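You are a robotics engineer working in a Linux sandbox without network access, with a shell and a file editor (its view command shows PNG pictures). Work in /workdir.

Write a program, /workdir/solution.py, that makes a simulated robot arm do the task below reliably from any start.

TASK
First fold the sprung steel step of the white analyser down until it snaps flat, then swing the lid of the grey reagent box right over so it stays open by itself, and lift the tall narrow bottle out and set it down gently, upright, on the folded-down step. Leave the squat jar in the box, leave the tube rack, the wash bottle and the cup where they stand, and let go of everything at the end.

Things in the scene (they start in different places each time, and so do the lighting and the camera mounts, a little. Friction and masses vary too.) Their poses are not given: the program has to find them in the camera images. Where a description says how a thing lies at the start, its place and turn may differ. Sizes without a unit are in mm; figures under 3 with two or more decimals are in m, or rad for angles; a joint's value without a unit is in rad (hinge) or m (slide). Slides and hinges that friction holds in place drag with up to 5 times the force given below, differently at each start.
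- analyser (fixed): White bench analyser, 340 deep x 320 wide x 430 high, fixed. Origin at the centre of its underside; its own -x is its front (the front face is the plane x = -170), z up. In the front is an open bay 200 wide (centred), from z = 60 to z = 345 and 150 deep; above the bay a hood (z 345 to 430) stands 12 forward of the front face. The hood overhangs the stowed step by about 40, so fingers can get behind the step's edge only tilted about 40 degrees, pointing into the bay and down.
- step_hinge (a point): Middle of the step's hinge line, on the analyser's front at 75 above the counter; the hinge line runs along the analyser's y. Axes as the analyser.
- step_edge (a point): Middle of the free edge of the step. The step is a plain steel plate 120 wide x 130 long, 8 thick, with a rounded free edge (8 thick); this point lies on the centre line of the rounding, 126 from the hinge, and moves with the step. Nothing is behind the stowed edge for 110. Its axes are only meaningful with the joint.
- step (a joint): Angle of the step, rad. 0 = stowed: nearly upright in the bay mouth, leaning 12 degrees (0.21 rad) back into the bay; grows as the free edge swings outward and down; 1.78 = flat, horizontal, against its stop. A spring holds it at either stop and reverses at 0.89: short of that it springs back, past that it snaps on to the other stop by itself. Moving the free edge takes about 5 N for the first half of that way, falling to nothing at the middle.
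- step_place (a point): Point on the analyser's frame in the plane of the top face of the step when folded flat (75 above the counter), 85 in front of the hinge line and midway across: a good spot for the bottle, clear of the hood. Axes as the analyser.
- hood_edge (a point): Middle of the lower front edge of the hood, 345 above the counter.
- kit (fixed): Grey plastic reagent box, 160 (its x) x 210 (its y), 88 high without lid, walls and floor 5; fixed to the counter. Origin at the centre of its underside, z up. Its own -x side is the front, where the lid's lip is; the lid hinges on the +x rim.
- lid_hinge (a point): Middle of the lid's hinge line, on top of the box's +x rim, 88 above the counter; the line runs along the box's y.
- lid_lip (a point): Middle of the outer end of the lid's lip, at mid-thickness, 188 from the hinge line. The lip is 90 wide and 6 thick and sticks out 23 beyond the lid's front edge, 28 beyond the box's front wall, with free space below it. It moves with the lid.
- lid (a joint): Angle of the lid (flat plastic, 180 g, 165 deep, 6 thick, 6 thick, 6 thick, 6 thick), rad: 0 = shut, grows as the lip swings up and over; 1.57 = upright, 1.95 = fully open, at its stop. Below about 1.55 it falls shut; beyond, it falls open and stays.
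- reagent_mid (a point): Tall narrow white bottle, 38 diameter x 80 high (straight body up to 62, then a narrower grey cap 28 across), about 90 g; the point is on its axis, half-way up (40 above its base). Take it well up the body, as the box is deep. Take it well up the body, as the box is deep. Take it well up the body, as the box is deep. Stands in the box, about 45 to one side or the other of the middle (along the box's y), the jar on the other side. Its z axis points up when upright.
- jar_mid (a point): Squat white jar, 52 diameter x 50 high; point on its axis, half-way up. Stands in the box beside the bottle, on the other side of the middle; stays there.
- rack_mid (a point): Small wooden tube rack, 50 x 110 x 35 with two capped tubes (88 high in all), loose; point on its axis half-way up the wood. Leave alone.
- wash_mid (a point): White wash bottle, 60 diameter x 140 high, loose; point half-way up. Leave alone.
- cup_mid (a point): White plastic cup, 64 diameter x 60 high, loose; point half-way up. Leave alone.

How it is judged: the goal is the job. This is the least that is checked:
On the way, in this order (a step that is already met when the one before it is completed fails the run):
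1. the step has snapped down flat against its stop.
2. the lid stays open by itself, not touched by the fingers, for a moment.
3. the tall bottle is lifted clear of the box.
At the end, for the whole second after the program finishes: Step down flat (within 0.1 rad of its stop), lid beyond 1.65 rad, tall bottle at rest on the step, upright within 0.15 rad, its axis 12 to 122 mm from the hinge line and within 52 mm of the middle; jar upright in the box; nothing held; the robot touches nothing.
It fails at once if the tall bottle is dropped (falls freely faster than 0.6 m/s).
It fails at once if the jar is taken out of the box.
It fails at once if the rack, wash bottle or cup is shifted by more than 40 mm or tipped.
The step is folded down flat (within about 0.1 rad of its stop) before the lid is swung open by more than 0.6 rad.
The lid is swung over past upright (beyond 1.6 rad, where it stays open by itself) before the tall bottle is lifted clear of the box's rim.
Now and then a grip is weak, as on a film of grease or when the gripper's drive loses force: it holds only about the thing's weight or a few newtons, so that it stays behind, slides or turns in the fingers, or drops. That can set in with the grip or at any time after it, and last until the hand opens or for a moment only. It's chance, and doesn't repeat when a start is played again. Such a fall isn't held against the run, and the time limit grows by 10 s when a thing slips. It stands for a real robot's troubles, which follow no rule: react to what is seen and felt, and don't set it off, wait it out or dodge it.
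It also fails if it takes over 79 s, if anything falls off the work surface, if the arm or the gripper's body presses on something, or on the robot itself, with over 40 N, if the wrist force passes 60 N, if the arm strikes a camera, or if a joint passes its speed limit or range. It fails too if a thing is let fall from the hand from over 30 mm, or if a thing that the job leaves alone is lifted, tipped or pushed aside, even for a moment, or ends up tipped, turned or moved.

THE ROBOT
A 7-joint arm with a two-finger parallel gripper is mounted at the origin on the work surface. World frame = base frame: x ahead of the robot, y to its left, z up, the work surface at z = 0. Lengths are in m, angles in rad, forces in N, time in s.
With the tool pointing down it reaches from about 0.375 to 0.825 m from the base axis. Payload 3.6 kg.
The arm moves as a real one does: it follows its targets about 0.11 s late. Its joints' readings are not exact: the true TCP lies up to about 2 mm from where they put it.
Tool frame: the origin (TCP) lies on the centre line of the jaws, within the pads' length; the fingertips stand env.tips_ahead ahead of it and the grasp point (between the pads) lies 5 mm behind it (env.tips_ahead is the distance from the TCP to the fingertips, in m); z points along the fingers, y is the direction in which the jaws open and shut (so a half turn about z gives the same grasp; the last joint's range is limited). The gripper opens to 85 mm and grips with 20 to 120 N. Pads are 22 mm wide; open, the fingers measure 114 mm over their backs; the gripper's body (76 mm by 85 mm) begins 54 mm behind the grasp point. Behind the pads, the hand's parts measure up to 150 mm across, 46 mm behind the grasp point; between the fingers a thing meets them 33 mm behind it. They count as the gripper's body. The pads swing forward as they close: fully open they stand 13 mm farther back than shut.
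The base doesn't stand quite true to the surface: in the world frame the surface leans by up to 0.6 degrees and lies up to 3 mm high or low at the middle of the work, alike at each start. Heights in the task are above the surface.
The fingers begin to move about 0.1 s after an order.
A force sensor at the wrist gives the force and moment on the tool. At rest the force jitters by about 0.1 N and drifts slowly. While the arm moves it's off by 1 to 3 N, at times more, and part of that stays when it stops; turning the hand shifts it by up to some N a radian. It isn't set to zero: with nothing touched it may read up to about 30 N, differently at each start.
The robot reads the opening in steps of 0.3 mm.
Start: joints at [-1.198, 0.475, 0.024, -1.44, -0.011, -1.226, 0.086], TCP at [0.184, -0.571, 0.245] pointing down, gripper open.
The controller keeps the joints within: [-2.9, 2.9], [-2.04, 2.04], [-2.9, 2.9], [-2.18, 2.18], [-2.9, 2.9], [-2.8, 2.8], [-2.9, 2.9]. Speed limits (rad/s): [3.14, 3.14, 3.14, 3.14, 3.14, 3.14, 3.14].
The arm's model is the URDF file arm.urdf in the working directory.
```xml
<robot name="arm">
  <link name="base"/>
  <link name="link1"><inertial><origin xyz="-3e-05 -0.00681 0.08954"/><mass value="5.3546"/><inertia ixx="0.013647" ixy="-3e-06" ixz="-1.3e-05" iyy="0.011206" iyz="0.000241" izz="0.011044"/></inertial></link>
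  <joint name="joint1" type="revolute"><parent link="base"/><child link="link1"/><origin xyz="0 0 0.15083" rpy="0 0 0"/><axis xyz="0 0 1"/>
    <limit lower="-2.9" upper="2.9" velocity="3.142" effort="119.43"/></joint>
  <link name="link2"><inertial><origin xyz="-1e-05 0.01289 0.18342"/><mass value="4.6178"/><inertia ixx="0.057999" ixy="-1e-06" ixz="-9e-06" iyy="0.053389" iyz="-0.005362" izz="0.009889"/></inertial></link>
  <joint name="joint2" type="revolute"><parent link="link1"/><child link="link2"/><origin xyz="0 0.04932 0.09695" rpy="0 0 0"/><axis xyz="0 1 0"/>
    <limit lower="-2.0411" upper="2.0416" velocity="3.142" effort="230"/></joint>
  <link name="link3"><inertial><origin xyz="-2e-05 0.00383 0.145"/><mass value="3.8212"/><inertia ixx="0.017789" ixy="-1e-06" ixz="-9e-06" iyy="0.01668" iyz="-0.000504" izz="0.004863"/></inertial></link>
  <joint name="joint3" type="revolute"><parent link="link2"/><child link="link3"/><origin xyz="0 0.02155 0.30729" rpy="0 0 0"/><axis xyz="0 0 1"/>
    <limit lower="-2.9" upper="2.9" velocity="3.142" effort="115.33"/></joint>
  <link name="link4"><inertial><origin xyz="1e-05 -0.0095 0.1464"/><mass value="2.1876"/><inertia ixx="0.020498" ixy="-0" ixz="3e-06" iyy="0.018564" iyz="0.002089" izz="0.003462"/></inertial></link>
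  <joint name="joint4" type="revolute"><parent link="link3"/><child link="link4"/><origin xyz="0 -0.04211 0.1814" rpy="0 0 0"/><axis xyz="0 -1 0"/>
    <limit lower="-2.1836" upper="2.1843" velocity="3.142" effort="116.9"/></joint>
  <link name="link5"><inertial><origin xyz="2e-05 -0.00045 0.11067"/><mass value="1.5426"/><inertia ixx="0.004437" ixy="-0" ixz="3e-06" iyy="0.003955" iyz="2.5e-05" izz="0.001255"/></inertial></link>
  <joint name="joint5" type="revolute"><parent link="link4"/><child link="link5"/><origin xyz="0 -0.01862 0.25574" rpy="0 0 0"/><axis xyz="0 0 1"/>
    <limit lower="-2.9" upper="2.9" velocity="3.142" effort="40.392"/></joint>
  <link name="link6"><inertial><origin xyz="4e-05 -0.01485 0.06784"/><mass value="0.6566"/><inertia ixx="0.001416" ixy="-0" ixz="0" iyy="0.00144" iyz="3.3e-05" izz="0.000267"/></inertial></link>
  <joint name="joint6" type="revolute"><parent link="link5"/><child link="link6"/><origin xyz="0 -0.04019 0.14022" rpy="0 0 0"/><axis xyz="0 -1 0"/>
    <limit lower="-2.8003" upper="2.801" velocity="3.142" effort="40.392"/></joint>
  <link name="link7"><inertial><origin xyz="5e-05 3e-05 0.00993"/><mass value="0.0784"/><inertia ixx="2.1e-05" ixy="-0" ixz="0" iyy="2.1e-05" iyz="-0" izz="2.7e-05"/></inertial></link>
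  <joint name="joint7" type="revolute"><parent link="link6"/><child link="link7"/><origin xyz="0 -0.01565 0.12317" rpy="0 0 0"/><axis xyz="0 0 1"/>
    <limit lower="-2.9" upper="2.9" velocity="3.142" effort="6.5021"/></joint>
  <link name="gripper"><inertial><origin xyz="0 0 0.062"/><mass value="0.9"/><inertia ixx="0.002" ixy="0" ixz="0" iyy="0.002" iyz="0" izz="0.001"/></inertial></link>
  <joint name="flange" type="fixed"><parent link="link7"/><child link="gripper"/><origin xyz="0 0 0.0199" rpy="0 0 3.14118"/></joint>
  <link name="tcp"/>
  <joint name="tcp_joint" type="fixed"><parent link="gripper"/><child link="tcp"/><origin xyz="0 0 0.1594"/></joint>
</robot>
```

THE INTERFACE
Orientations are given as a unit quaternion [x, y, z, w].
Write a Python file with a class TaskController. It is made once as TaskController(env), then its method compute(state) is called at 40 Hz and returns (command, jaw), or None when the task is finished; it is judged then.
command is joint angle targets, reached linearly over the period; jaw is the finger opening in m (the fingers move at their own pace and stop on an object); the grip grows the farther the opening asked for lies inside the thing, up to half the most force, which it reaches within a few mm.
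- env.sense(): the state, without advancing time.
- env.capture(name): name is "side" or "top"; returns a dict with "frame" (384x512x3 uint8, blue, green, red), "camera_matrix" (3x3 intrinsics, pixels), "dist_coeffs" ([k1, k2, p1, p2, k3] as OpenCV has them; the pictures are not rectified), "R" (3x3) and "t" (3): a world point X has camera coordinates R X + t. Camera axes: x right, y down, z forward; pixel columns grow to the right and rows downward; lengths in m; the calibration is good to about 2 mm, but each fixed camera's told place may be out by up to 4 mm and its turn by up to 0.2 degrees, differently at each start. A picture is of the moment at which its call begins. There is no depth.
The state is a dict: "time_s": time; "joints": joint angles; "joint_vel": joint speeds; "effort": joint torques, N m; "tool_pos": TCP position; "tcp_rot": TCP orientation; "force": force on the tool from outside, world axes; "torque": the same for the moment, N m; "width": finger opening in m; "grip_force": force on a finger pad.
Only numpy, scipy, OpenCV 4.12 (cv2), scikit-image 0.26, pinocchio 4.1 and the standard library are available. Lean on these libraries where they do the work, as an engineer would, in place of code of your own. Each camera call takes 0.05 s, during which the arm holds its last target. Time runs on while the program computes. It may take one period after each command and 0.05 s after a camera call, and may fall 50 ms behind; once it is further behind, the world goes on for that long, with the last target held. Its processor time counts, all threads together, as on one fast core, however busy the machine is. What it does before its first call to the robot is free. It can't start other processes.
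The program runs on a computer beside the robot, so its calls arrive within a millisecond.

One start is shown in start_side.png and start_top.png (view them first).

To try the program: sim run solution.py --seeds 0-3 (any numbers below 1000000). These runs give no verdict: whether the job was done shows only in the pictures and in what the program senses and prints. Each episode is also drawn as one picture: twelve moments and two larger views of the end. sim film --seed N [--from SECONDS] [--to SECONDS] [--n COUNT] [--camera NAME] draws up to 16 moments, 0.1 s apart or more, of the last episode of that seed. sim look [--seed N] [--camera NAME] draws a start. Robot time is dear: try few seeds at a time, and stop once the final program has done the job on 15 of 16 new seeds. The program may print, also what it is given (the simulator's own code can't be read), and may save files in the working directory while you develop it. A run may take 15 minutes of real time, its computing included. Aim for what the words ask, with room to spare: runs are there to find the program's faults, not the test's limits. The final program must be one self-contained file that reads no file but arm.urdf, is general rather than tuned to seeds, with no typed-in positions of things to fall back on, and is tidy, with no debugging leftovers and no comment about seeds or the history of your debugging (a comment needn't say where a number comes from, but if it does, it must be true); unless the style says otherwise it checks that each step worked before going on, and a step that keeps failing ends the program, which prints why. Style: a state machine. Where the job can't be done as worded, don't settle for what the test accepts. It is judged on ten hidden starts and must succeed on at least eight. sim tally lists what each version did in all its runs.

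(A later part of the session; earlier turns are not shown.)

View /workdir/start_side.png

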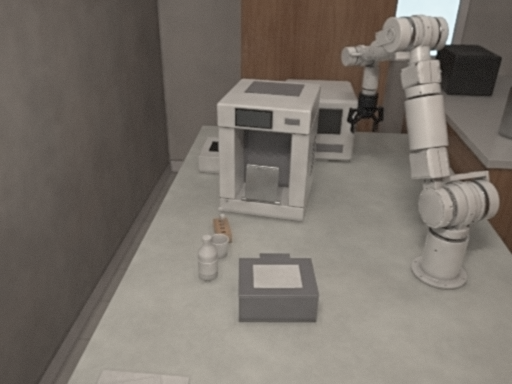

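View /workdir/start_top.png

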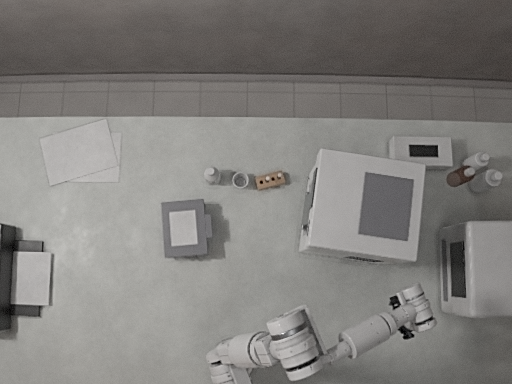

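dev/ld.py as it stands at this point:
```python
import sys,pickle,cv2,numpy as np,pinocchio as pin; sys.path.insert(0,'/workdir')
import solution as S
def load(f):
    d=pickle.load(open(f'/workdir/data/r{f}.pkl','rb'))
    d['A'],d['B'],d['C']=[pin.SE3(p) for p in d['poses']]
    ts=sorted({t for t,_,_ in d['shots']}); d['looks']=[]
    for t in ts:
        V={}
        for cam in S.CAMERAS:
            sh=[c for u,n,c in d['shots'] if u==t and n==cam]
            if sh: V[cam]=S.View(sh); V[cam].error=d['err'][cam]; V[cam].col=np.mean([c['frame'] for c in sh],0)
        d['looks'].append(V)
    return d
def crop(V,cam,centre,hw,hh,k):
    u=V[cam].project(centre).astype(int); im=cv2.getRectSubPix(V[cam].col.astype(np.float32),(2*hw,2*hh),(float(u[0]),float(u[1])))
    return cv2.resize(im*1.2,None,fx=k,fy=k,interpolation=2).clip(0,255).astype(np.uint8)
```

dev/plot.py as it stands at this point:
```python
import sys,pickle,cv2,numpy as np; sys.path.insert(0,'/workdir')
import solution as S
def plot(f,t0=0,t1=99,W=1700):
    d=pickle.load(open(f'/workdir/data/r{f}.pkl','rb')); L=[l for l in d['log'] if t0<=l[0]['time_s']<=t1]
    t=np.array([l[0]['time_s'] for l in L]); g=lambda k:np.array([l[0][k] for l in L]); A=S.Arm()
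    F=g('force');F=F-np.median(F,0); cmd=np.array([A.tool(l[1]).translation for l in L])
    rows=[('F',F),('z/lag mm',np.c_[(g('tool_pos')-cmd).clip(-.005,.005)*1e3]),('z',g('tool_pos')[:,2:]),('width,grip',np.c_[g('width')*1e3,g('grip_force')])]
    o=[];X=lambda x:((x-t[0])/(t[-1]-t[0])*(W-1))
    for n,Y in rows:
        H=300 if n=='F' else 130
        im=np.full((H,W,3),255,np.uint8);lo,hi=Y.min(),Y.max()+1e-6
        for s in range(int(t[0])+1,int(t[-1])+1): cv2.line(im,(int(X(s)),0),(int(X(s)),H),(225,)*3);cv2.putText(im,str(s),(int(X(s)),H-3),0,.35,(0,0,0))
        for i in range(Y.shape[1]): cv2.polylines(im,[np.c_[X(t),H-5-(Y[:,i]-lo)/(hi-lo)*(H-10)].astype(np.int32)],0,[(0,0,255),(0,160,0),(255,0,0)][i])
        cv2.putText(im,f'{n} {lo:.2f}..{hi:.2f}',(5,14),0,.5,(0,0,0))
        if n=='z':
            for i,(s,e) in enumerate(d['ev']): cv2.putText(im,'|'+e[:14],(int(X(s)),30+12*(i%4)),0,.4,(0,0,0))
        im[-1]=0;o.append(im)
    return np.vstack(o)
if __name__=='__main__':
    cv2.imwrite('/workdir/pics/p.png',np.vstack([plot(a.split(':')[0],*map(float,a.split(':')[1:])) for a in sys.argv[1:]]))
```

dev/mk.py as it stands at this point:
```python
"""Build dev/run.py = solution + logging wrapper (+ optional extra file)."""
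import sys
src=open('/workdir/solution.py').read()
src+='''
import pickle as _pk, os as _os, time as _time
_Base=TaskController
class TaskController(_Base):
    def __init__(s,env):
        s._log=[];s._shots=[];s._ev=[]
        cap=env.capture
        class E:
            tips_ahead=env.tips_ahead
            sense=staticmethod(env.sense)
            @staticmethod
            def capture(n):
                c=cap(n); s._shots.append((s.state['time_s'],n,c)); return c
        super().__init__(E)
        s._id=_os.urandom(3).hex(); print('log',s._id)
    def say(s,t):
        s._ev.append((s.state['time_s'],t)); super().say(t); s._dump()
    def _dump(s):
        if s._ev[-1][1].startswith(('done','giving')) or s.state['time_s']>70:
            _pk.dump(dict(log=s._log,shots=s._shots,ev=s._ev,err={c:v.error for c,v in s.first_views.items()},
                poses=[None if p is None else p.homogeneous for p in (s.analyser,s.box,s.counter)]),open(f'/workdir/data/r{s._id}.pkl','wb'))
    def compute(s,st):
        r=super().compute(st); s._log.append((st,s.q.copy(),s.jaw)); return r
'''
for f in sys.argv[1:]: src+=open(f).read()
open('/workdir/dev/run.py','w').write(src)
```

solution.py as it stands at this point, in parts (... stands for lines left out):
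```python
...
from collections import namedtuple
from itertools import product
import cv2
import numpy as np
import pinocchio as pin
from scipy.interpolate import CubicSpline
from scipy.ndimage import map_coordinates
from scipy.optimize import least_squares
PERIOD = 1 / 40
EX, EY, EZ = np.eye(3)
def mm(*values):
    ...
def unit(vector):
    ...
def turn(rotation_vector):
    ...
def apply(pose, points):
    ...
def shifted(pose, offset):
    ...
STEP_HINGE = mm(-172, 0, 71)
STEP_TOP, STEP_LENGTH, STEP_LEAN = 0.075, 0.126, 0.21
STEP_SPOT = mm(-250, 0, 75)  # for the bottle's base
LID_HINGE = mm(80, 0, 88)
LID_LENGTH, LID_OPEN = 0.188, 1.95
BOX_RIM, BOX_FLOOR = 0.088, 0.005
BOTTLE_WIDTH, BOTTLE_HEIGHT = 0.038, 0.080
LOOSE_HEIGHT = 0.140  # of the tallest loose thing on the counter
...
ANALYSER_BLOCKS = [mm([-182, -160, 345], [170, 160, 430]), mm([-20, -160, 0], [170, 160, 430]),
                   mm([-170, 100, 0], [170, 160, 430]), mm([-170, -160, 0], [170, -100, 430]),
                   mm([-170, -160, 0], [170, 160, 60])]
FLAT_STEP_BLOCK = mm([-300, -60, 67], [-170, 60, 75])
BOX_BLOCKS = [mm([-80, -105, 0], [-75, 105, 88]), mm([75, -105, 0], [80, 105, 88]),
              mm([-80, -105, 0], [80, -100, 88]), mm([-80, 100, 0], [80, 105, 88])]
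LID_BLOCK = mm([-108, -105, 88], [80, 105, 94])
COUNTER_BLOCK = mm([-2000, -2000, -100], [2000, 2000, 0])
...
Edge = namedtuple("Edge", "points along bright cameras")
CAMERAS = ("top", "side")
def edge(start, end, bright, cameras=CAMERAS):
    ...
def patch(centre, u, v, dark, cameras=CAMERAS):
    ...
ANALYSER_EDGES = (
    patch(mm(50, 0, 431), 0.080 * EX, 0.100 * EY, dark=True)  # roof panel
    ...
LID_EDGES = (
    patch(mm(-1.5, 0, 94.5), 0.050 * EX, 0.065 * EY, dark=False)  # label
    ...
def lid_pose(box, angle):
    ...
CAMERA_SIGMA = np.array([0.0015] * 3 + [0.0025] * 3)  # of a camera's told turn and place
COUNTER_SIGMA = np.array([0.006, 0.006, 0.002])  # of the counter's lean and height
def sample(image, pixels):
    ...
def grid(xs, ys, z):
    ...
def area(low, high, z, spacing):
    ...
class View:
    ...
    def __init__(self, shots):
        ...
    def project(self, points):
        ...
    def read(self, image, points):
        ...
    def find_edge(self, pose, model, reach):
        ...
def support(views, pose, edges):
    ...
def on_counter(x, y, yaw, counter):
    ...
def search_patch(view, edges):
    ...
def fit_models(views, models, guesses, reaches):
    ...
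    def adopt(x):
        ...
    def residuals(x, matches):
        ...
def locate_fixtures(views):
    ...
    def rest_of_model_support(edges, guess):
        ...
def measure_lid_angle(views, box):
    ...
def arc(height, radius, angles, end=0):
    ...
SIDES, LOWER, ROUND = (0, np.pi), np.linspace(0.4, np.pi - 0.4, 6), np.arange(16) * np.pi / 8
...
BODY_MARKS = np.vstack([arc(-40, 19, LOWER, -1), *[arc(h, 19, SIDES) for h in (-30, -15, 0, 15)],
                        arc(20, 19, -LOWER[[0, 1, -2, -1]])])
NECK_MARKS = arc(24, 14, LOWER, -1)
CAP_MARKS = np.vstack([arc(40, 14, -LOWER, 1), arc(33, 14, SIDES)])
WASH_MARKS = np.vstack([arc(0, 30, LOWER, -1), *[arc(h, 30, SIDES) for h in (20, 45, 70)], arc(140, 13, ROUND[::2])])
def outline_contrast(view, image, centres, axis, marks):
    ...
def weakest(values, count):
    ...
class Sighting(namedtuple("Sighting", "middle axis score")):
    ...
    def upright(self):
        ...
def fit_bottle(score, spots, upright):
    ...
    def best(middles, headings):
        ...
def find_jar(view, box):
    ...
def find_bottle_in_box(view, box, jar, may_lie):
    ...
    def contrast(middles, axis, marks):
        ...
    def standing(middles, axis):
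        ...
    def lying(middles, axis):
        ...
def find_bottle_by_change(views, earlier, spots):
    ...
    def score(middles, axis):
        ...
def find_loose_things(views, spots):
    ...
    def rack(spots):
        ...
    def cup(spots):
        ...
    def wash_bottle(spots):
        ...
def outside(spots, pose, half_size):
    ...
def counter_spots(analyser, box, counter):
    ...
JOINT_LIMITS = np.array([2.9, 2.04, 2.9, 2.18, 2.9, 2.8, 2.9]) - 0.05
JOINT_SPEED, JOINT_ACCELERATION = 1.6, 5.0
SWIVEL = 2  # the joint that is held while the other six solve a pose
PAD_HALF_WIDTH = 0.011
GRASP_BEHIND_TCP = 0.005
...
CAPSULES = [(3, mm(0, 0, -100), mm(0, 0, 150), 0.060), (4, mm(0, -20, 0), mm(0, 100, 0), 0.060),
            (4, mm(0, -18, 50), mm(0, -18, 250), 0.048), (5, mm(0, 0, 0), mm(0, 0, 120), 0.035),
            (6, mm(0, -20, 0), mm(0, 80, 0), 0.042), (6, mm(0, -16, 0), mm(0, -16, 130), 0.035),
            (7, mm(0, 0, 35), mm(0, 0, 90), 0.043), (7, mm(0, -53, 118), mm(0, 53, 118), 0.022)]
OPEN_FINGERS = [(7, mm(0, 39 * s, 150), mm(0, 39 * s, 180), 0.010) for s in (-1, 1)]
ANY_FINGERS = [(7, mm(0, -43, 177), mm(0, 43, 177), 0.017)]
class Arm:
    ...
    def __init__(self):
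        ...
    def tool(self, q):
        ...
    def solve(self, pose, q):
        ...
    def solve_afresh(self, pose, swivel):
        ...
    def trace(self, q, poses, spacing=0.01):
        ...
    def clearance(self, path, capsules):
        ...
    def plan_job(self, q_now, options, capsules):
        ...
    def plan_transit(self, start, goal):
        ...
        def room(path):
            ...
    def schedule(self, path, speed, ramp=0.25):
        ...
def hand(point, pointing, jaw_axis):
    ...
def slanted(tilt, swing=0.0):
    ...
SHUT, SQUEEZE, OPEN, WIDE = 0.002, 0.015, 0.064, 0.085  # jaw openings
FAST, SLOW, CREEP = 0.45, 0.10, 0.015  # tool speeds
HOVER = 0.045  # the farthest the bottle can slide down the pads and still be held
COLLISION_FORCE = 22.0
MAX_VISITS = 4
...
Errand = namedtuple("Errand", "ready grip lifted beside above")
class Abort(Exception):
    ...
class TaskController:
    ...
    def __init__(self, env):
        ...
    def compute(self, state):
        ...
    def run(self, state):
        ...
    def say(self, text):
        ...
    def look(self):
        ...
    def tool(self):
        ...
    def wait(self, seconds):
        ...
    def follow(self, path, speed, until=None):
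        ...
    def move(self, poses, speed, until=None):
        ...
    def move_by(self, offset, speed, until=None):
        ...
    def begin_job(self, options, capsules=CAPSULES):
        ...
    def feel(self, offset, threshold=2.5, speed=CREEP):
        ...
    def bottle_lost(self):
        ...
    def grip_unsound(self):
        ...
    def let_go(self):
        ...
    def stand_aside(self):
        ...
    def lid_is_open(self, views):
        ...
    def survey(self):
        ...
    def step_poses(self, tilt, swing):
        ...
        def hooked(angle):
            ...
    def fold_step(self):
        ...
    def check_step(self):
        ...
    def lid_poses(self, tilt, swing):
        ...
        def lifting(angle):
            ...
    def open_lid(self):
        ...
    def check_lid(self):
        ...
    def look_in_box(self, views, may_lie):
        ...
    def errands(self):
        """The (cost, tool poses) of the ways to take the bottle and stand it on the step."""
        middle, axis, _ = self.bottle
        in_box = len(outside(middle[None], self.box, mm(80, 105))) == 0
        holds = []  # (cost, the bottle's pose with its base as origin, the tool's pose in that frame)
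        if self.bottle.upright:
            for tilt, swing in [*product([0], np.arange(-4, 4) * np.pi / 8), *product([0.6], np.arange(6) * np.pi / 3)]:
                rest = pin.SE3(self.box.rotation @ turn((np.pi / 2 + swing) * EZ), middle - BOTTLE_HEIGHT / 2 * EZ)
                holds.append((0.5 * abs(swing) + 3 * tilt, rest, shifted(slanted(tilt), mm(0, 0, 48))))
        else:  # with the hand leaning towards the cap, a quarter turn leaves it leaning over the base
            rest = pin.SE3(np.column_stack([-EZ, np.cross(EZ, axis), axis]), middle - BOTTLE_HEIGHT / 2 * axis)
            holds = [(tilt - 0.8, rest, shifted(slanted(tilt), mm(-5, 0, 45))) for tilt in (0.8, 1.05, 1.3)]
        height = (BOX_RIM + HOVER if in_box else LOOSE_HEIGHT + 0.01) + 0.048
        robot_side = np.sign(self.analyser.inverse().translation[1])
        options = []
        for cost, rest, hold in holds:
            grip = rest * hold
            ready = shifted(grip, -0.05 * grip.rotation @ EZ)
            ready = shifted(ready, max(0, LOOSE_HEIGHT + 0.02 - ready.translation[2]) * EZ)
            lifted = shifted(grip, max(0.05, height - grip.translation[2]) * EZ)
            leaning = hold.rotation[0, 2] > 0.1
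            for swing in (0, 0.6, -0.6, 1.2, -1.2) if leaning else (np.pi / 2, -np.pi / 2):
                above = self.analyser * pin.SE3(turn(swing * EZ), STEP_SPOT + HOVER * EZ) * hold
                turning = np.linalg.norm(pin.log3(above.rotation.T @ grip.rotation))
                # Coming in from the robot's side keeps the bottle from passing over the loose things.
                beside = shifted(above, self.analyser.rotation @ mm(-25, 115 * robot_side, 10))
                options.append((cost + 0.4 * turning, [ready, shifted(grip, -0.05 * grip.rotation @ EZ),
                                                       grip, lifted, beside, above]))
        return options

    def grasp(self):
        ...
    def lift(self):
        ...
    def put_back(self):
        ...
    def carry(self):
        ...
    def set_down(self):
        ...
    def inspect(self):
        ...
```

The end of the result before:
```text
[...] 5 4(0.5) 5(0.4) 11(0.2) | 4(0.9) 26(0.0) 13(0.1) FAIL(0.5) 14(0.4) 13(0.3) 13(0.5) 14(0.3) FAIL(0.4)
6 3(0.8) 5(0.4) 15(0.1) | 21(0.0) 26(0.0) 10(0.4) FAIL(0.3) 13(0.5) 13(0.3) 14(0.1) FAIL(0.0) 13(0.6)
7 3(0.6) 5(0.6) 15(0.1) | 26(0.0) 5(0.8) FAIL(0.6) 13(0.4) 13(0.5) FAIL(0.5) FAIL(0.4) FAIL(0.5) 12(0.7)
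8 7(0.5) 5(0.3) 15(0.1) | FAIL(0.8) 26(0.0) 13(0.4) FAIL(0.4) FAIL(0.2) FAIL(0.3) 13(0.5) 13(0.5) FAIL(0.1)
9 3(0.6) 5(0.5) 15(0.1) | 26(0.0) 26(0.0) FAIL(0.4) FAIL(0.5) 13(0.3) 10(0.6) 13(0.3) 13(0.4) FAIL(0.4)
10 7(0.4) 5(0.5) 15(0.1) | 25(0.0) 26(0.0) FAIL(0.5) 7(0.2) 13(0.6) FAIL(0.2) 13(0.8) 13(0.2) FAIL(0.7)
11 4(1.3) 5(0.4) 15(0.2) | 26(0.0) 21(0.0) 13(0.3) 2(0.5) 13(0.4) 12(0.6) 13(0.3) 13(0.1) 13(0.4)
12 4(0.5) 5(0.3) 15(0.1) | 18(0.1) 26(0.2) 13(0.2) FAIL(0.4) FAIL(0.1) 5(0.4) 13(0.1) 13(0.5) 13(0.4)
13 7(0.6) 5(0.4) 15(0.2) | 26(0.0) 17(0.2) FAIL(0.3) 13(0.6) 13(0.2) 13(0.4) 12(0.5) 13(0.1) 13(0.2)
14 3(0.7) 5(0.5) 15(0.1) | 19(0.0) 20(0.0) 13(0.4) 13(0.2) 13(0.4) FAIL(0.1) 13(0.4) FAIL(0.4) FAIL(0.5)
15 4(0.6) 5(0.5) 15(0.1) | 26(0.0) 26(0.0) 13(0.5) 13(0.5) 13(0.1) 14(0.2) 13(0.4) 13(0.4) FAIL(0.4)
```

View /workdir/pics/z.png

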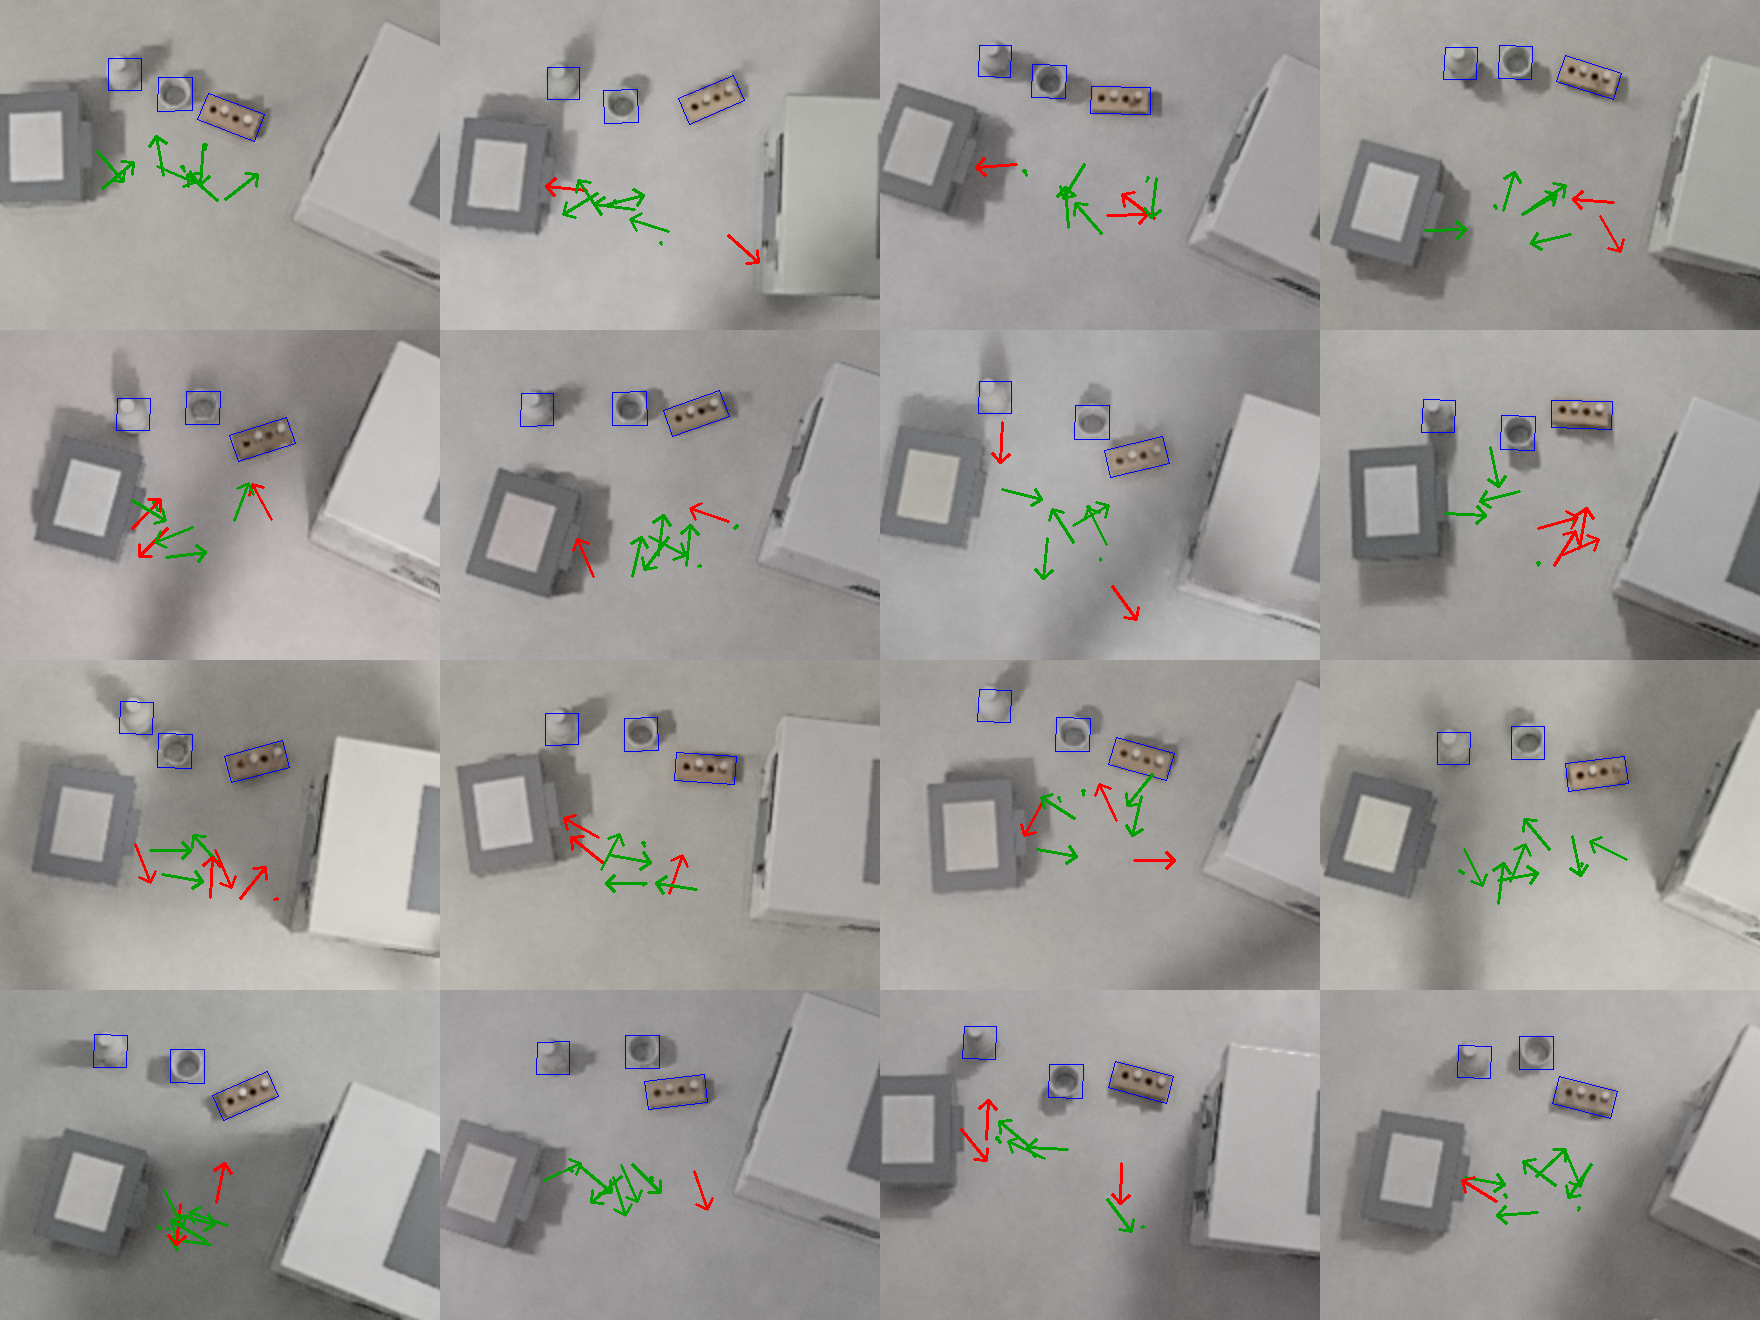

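```bash
cd /workdir; sed -i 's/mm(0, 0, 48))/GRIP_HEIGHT * EZ)/; s/LOOSE_HEIGHT + 0.01) + 0.048/LOOSE_HEIGHT + 0.01) + GRIP_HEIGHT/; s/^HOVER = /GRIP_HEIGHT = 0.050  # of the TCP above the base of the standing bottle\nHOVER = /' solution.py
cat > dev/go.sh <<'E'
#!/bin/bash
# go.sh seeds [extra]
cd /workdir; s=$1; shift; python3 dev/mk.py "$@"; sim run dev/run.py --seeds $s > dev/last.txt; cat dev/last.txt >> dev/all.txt
python3 - <<'P'
import re
t=open('/workdir/dev/last.txt').read()
for b in re.split(r'\n(?=seed \d+:)',t):
    L=[re.sub(r'\s+',' ',l.strip()) for l in b.splitlines() if 'drawn' not in l and 'printed' not in l]
    L=[re.sub(r'peaks \(.*?\): ','',l) for l in L if not re.search(r's (survey|fold_step|check_step|open_lid|check_lid)$',l)]
    print(' | '.join(L))
P
python3 dev/chk.py $(grep -o 'log [0-9a-f]*' dev/last.txt | cut -d' ' -f2)
E
chmod +x dev/go.sh; cat > dev/chk.py <<'E'
import sys; sys.path.insert(0,'/workdir/dev')
from ld import *
o=[]
for f in sys.argv[1:]:
    try: d=load(f)
    except Exception as e: print(f,e); continue
    F,V=d['looks'][0],d['looks'][-1];c=np.array([.58,0.03,0])
    a=crop(V,'top',c,100,55,2.4);df=np.clip(128+3*(a.astype(int)-crop(F,'top',c,100,55,2.4)),0,255).astype(np.uint8)
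    s=crop(V,'side',S.apply(d['A'],S.mm(-250,0,110)),33,33,4)
    cv2.putText(a,f,(3,14),0,.5,(0,0,255));o.append(np.hstack([a,df[:130].repeat(1,0) if 0 else df[:,130:400],s[:,50:214]]))
    L=[l[0] for l in d['log']];G=[l for l in L if l['grip_force']>8]
    t=[l for l in L if any(e[1]=='lift' and e[0]<=l['time_s'] for e in d['ev']) and .02<l['width']<.04]
    if t: print(f,'width',min(l['width'] for l in t),'grip pct5',round(np.percentile([l['grip_force'] for l in t],5),1))
o+=[0*o[0]]*(len(o)%2)
cv2.imwrite('/workdir/pics/c.png',np.vstack([np.hstack(o[i:i+2]) for i in range(0,len(o),2)]))
E
time dev/go.sh 20-27
```

View /workdir/pics/c.png

```text
seed 20: ran (49.01 s, 2.36 s of it while the program computed) | {'wrist_N': 11.47, 'joint_speed': 0.55} | log 6ee368 | 10.5 s the step lies -2.0 mm from flat | 19.9 s the lid stands at 1.95 rad | 19.9 s grasp | 25.3 s poor grip: 37.8 mm, 5 N | 27.2 s inspect | 28.9 s the lid stands at 1.95 rad | 28.9 s the bottle stands at [0.582 0.224 0.048] | 28.9 s grasp | 35.1 s lift | 36.2 s carry | 39.5 s set_down | 45.1 s inspect | 47.1 s the lid stands at 1.95 rad | 47.1 s the bottle stands on the step, 2 mm from the spot | 47.1 s done
seed 21: ran (38.98 s, 0.88 s of it while the program computed) | {'wrist_N': 9.09, 'joint_speed': 0.52} | log 31a108 | 10.3 s the step lies -0.6 mm from flat | 19.6 s the lid stands at 1.95 rad | 19.6 s grasp | 24.9 s lift | 26.0 s carry | 29.6 s set_down | 35.1 s inspect | 37.2 s the lid stands at 1.96 rad | 37.2 s the bottle stands on the step, 2 mm from the spot | 37.2 s done
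seed 22: ran (39.11 s, 0.96 s of it while the program computed) | {'wrist_N': 9.93, 'joint_speed': 0.55} | log 9e6197 | 10.1 s the step lies -0.2 mm from flat | 19.4 s the lid stands at 1.95 rad | 19.4 s grasp | 24.8 s lift | 25.9 s carry | 29.7 s set_down | 35.2 s inspect | 37.4 s the lid stands at 1.95 rad | 37.4 s the bottle stands on the step, 4 mm from the spot | 37.4 s done
seed 23: ran (38.49 s, 0.87 s of it while the program computed) | {'wrist_N': 9.17, 'joint_speed': 0.53} | log b159c5 | 10.4 s the step lies -1.9 mm from flat | 19.6 s the lid stands at 1.96 rad | 19.6 s grasp | 24.7 s lift | 25.9 s carry | 29.2 s set_down | 34.7 s inspect | 36.8 s the lid stands at 1.96 rad | 36.8 s the bottle stands on the step, 4 mm from the spot | 36.8 s done
seed 24: ran (38.49 s, 0.59 s of it while the program computed) | {'wrist_N': 13.91, 'joint_speed': 0.55} | log 0bb981 | 10.1 s the step lies -0.7 mm from flat | 19.6 s the lid stands at 1.95 rad | 19.6 s grasp | 24.6 s lift | 25.7 s carry | 29.2 s set_down | 34.7 s inspect | 36.8 s the lid stands at 1.95 rad | 36.8 s the bottle stands on the step, 8 mm from the spot | 36.8 s done
seed 25: ran (37.78 s, 0.63 s of it while the program computed) | {'wrist_N': 11.83, 'joint_speed': 0.55} | log 0863aa | 10.1 s the step lies -0.1 mm from flat | 19.2 s the lid stands at 1.95 rad | 19.2 s grasp | 24.5 s lift | 25.7 s carry | 28.7 s set_down | 34.2 s inspect | 36.1 s the lid stands at 1.95 rad | 36.1 s the bottle stands on the step, 3 mm from the spot | 36.1 s done
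seed 26: ran (49.47 s, 3.12 s of it while the program computed) | {'wrist_N': 12.75, 'joint_speed': 0.54} | log 62485a | 10.4 s the step lies -0.2 mm from flat | 19.9 s the lid stands at 1.95 rad | 19.9 s grasp | 25.0 s poor grip: 37.8 mm, 4 N | 26.9 s inspect | 28.5 s the lid stands at 1.95 rad | 28.5 s the bottle stands at [0.535 0.3 0.048] | 28.5 s grasp | 34.6 s lift | 35.7 s carry | 39.3 s set_down | 44.7 s inspect | 46.8 s the lid stands at 1.95 rad | 46.8 s the bottle stands at [ 0.552 -0.228 0.04 ] | 46.8 s grasp | 46.8 s giving up: no way of doing this is both in reach and clear
seed 27: ran (38.94 s, 0.69 s of it while the program computed) | {'wrist_N': 9.44, 'joint_speed': 0.53} | log d0852f | 10.3 s the step lies -3.0 mm from flat | 19.6 s the lid stands at 1.96 rad | 19.6 s grasp | 24.9 s lift | 26.0 s carry | 29.6 s set_down | 35.2 s inspect | 37.3 s the lid stands at 1.96 rad | 37.3 s the bottle stands on the step, 2 mm from the spot | 37.3 s done | 8 run
6ee368 width 0.036448 grip pct5 59.9
31a108 width 0.036448 grip pct5 60.0
9e6197 width 0.036448 grip pct5 60.0
b159c5 width 0.036448 grip pct5 60.0
0bb981 width 0.036448 grip pct5 59.9
0863aa width 0.036448 grip pct5 59.9
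62485a width 0.036448 grip pct5 59.9
d0852f width 0.036448 grip pct5 59.9

real	3m42.412s
user	0m2.829s
sys	0m0.340s
```

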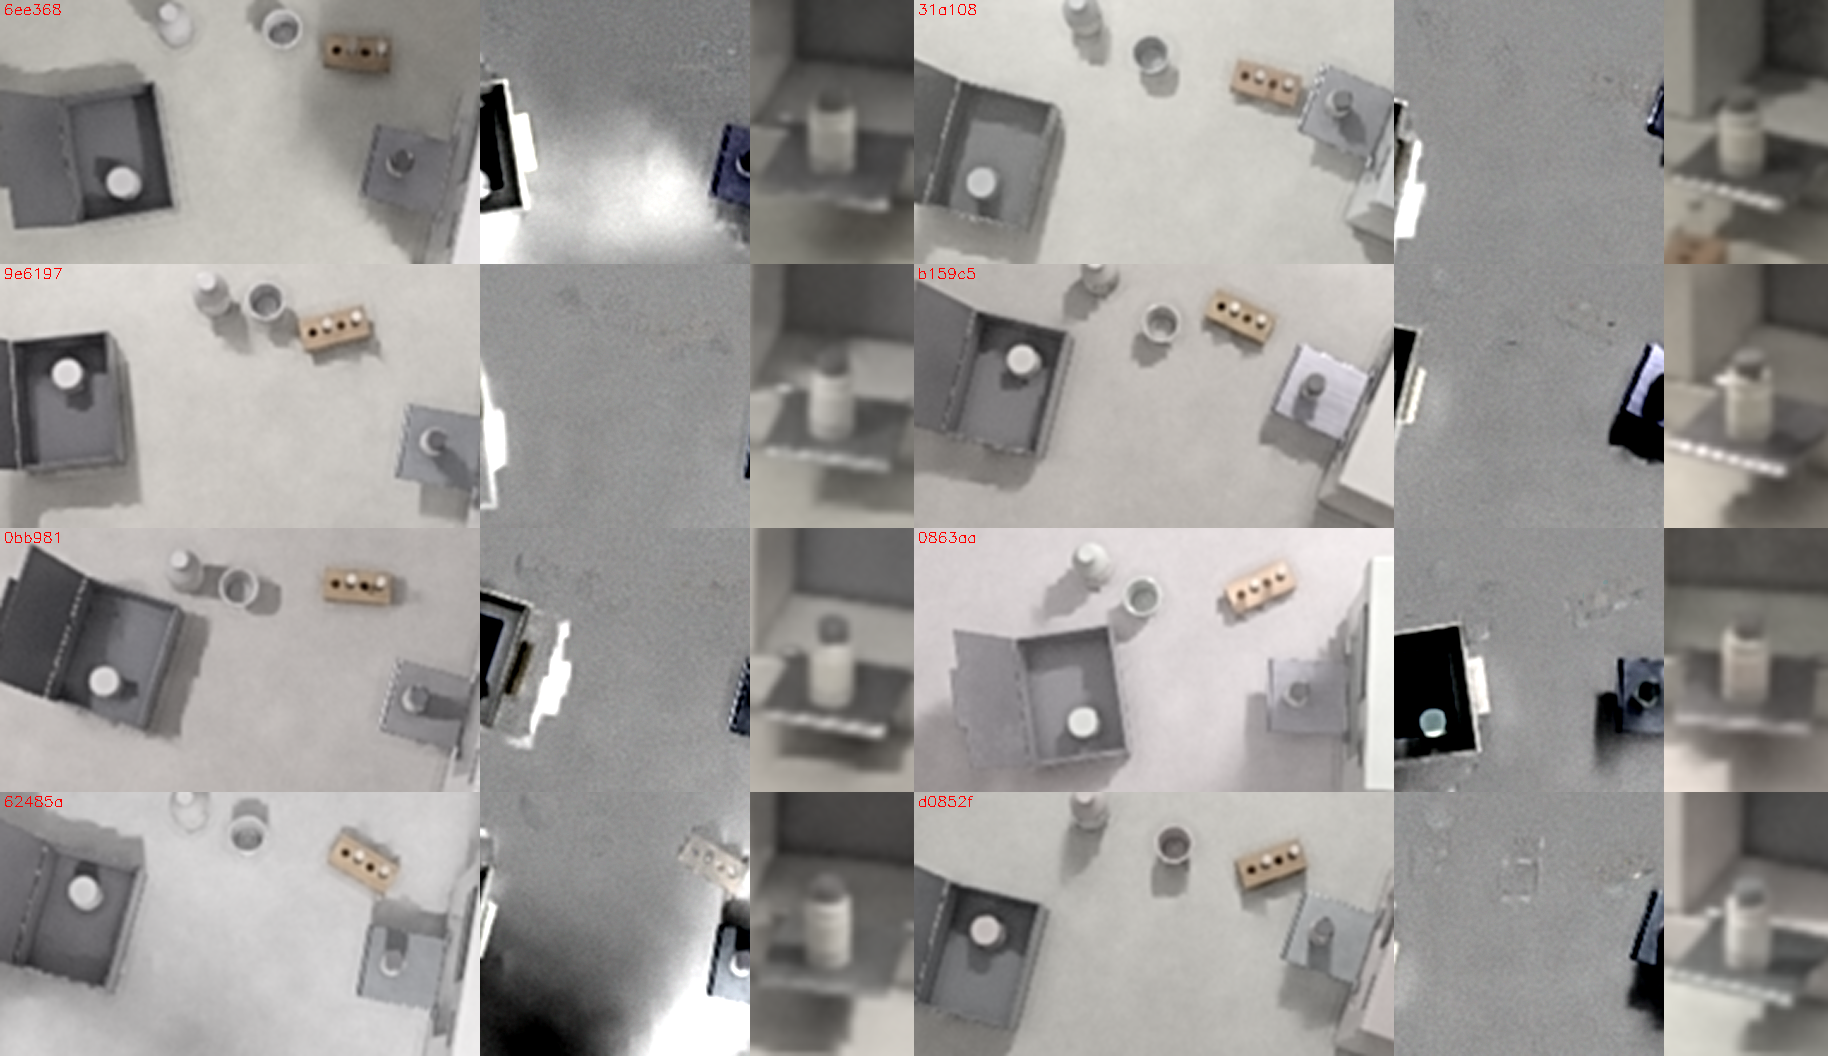

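```bash
cd /workdir; cat > dev/ts.py <<'E'
import sys,glob; sys.path.insert(0,'/workdir/dev')
from ld import *
from solution import *
np.set_printoptions(suppress=True,precision=2,linewidth=250)
for g in sorted(glob.glob('/workdir/data/r*.pkl')):
    f=g[15:-4];d=load(f);A,B,C=d['A'],d['B'],d['C']
    for V in d['looks'][2:]:
        R=d['looks'][1]
        b=find_bottle_by_change(V,R,apply(A,area(*FLAT_STEP_BLOCK[:,:2],.075,.004)));sp=counter_spots(A,B,C);c=find_bottle_by_change(V,R,sp)
        comp=lambda b:np.array([[(abs(x).mean() if i==0 else -x.mean()) for i,m in enumerate((BODY_MARKS,NECK_MARKS,CAP_MARKS)) for x in [np.tanh(outline_contrast(V[k],V[k].log-R[k].log,b.middle[None],b.axis,m)/.15)]] for k in CAMERAS]).ravel()
        print(f[:9].ljust(9),f'{b.score:.2f}',int(b.upright),(apply(A.inverse(),b.middle)-STEP_SPOT)[:2]*1e3,comp(b),f'  {c.score:.2f}',int(c.upright),(apply(A.inverse(),c.middle)-STEP_SPOT)[:2].round(3)*1e3,comp(c))
E
OMP_NUM_THREADS=1 python3 dev/ts.py; python3 dev/plot.py 6ee368:19:47 0bb981
```

View /workdir/pics/p.png

```text
0863aa    0.73 1 [-3.3   1.13] [0.6  0.91 0.69 0.79 0.99 0.33]   0.47 1 [2. 8.] [0.64 0.89 0.63 0.11 0.1  0.11]
0bb981    0.78 1 [-8.34  0.73] [0.83 0.89 0.08 0.83 0.99 0.95]   0.39 1 [-5.  9.] [ 0.82  0.88 -0.03  0.14 -0.25 -0.09]
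24478.648 0.80 1 [-8.   -0.95] [0.83 0.96 0.16 0.81 0.99 0.97]   0.55 1 [-10.  13.] [0.9  0.93 0.23 0.16 0.27 0.32]
24478.746 0.77 1 [-1.16 -3.46] [0.68 0.78 0.83 0.79 0.99 0.55]   0.39 1 [ 61. -27.] [0.56 0.07 0.68 0.28 0.38 0.39]
24479.136 0.72 1 [-6.21  4.14] [0.75 0.51 0.64 0.82 0.99 0.59]   0.44 1 [12. 31.] [0.5  0.7  0.34 0.21 0.33 0.57]
31a108    0.65 1 [-2.3   0.19] [ 0.63  0.98  0.82  0.78  0.83 -0.84]   0.49 1 [ 24. -15.] [0.46 0.48 0.66 0.18 0.72 0.78]
35bebb    0.10 0 [ 79.84 -39.31] [0.07 0.1  0.05 0.15 0.15 0.04]   0.34 0 [-528. -110.] [0.22 0.75 0.61 0.21 0.01 0.24]
62485a    0.21 0 [-31.29 -39.04] [ 0.25  0.65  0.02  0.08 -0.01  0.04]   0.27 0 [-560. -358.] [ 0.16  0.67  0.74  0.03  0.   -0.  ]
62485a    0.54 1 [-6.45 33.27] [0.65 0.75 0.68 0.44 0.31 0.1 ]   0.58 1 [ 1. 43.] [0.77 0.41 0.69 0.19 0.7  0.91]
6ee368    0.14 0 [-30.09 -27.88] [ 0.23  0.24 -0.05  0.11  0.15 -0.08]   0.22 0 [-502.   24.] [0.17 0.58 0.31 0.07 0.06 0.04]
6ee368    0.70 1 [1.58 1.22] [ 0.75  0.76  0.56  0.82  0.98 -0.08]   0.51 1 [1. 9.] [0.86 0.71 0.4  0.16 0.3  0.11]
831362    0.09 0 [11.    2.26] [0.12 0.04 0.1  0.13 0.04 0.08]   0.73 0 [-186. -224.] [0.67 0.99 0.95 0.24 0.96 0.91]
8f60c4    0.66 1 [-11.1  -47.84] [0.82 0.45 0.21 0.72 0.98 0.56]   0.42 1 [ -8. -37.] [ 0.86 -0.14  0.9   0.13  0.44  0.  ]
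9e6197    0.76 1 [-4.33  0.61] [0.73 0.95 0.72 0.76 0.99 0.11]   0.44 1 [4. 7.] [ 0.72  0.99  0.76  0.14 -0.55 -0.07]
a8063c    0.11 0 [52.09  3.9 ] [0.14 0.25 0.01 0.08 0.07 0.  ]   0.32 0 [-270. -383.] [ 0.12  0.91  0.64  0.03 -0.04  0.47]
b159c5    0.71 1 [-0.99 -4.32] [ 0.83  0.83  0.96  0.69  0.82 -0.56]   0.60 1 [  0. -33.] [0.9  0.27 0.61 0.17 0.9  0.78]
d0852f    0.67 1 [-0.68 -2.04] [ 0.84  0.64  0.92  0.68  0.95 -0.72]   0.51 1 [  7. -30.] [0.69 0.28 0.56 0.15 0.8  0.74]
d77c98    0.11 1 [64.34 -5.63] [0.13 0.13 0.09 0.09 0.15 0.07]   0.70 0 [  26. -159.] [0.64 0.98 0.93 0.75 0.09 0.78]
```

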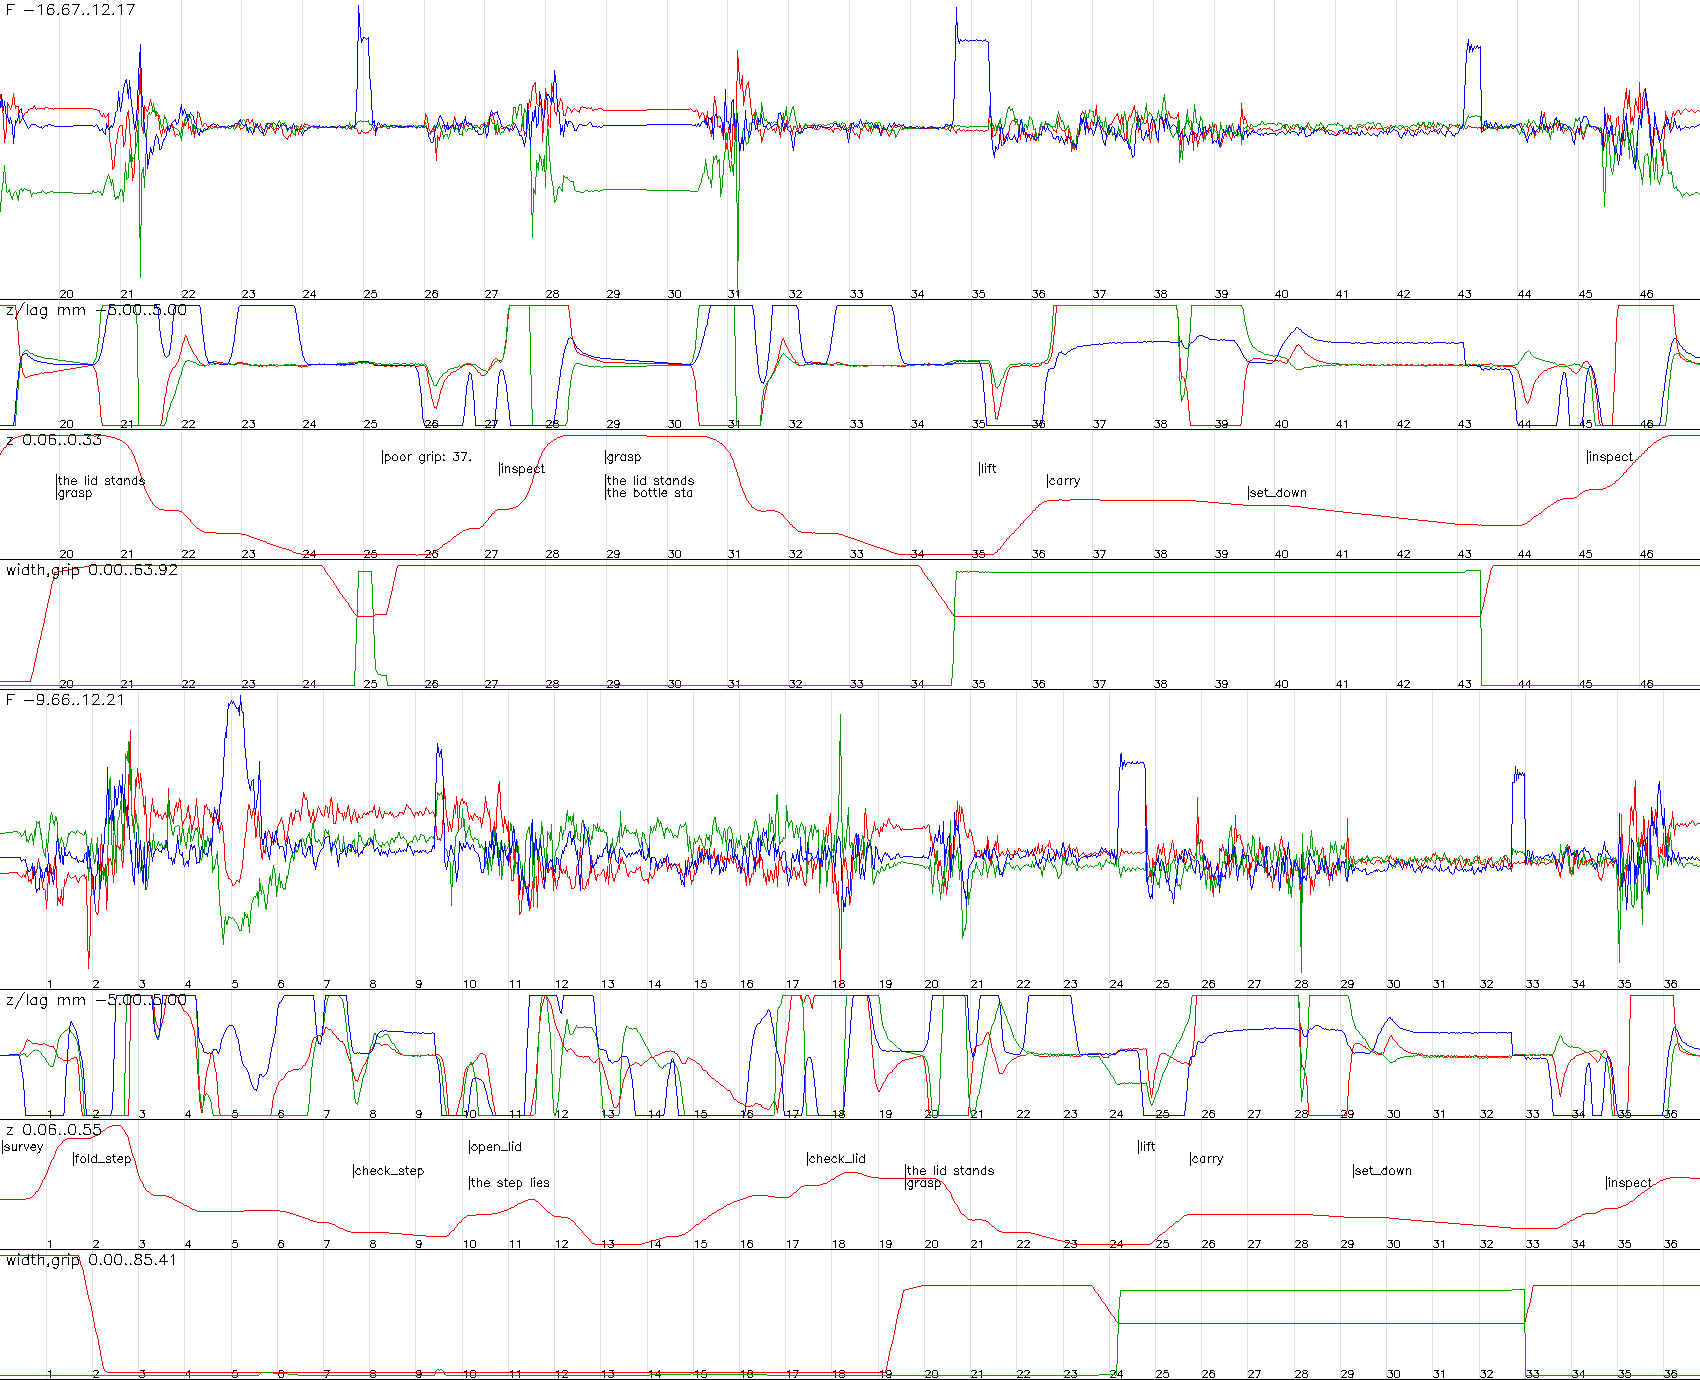

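```bash
cd /workdir; python3 - <<'E'
import sys; sys.path.insert(0,'dev')
from ld import *
from solution import *
np.set_printoptions(suppress=True,precision=2,linewidth=250)
o=[]
for f in('62485a','31a108','b159c5'):
    d=load(f);A=d['A'];V=d['looks'][-1];R=d['looks'][1];c=apply(A,mm(-250,0,115));r=[]
    for k in CAMERAS:
        a=crop(V,k,c,22,22,8);b=crop(R,k,c,22,22,8);r+=[a,np.clip(128+2*(a.astype(int)-b),0,255).astype(np.uint8)]
    o.append(np.hstack(r))
    for off in(mm(0,0,0),mm(-4,0,0),mm(-4,4,0),mm(0,-4,0),mm(4,0,0)):
        m=apply(A,mm(-250,0,115)+off)
        print(f,off*1e3,np.array([[(abs(x).mean() if i==0 else -x.mean()) for i,mk in enumerate((BODY_MARKS,NECK_MARKS,CAP_MARKS)) for x in [np.tanh(outline_contrast(V[k],V[k].log-R[k].log,m[None],EZ,mk)/.15)]] for k in CAMERAS]).ravel())
cv2.imwrite('pics/z.png',np.vstack(o))
E
```

View /workdir/pics/z.png

```text
62485a [0. 0. 0.] [ 0.57  0.62 -0.23  0.78  0.78 -0.67]
62485a [-4.  0.  0.] [ 0.57  0.95 -0.09  0.76  0.79 -0.68]
62485a [-4.  4.  0.] [ 0.47  0.78 -0.21  0.75  0.99 -0.79]
62485a [ 0. -4.  0.] [ 0.43  0.38 -0.23  0.51  0.43 -0.48]
62485a [4. 0. 0.] [ 0.41  0.2  -0.14  0.72  0.68 -0.63]
31a108 [0. 0. 0.] [ 0.51  0.9   0.79  0.66  0.64 -0.77]
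31a108 [-4.  0.  0.] [ 0.62  0.96  0.64  0.82  0.88 -0.85]
31a108 [-4.  4.  0.] [ 0.56  0.04  0.74  0.86  0.67 -0.89]
31a108 [ 0. -4.  0.] [ 0.62  0.53  0.35  0.49  0.6  -0.56]
31a108 [4. 0. 0.] [ 0.53  0.31  0.43  0.56 -0.1  -0.6 ]
b159c5 [0. 0. 0.] [ 0.8  -0.38  0.97  0.87  0.99 -0.75]
b159c5 [-4.  0.  0.] [ 0.71 -0.2   0.87  0.72  0.81 -0.69]
b159c5 [-4.  4.  0.] [ 0.67 -0.25  0.58  0.63  0.35 -0.69]
b159c5 [ 0. -4.  0.] [ 0.79  0.82  0.96  0.69  0.84 -0.58]
b159c5 [4. 0. 0.] [ 0.53 -0.32  0.73  0.82  0.98 -0.72]
```

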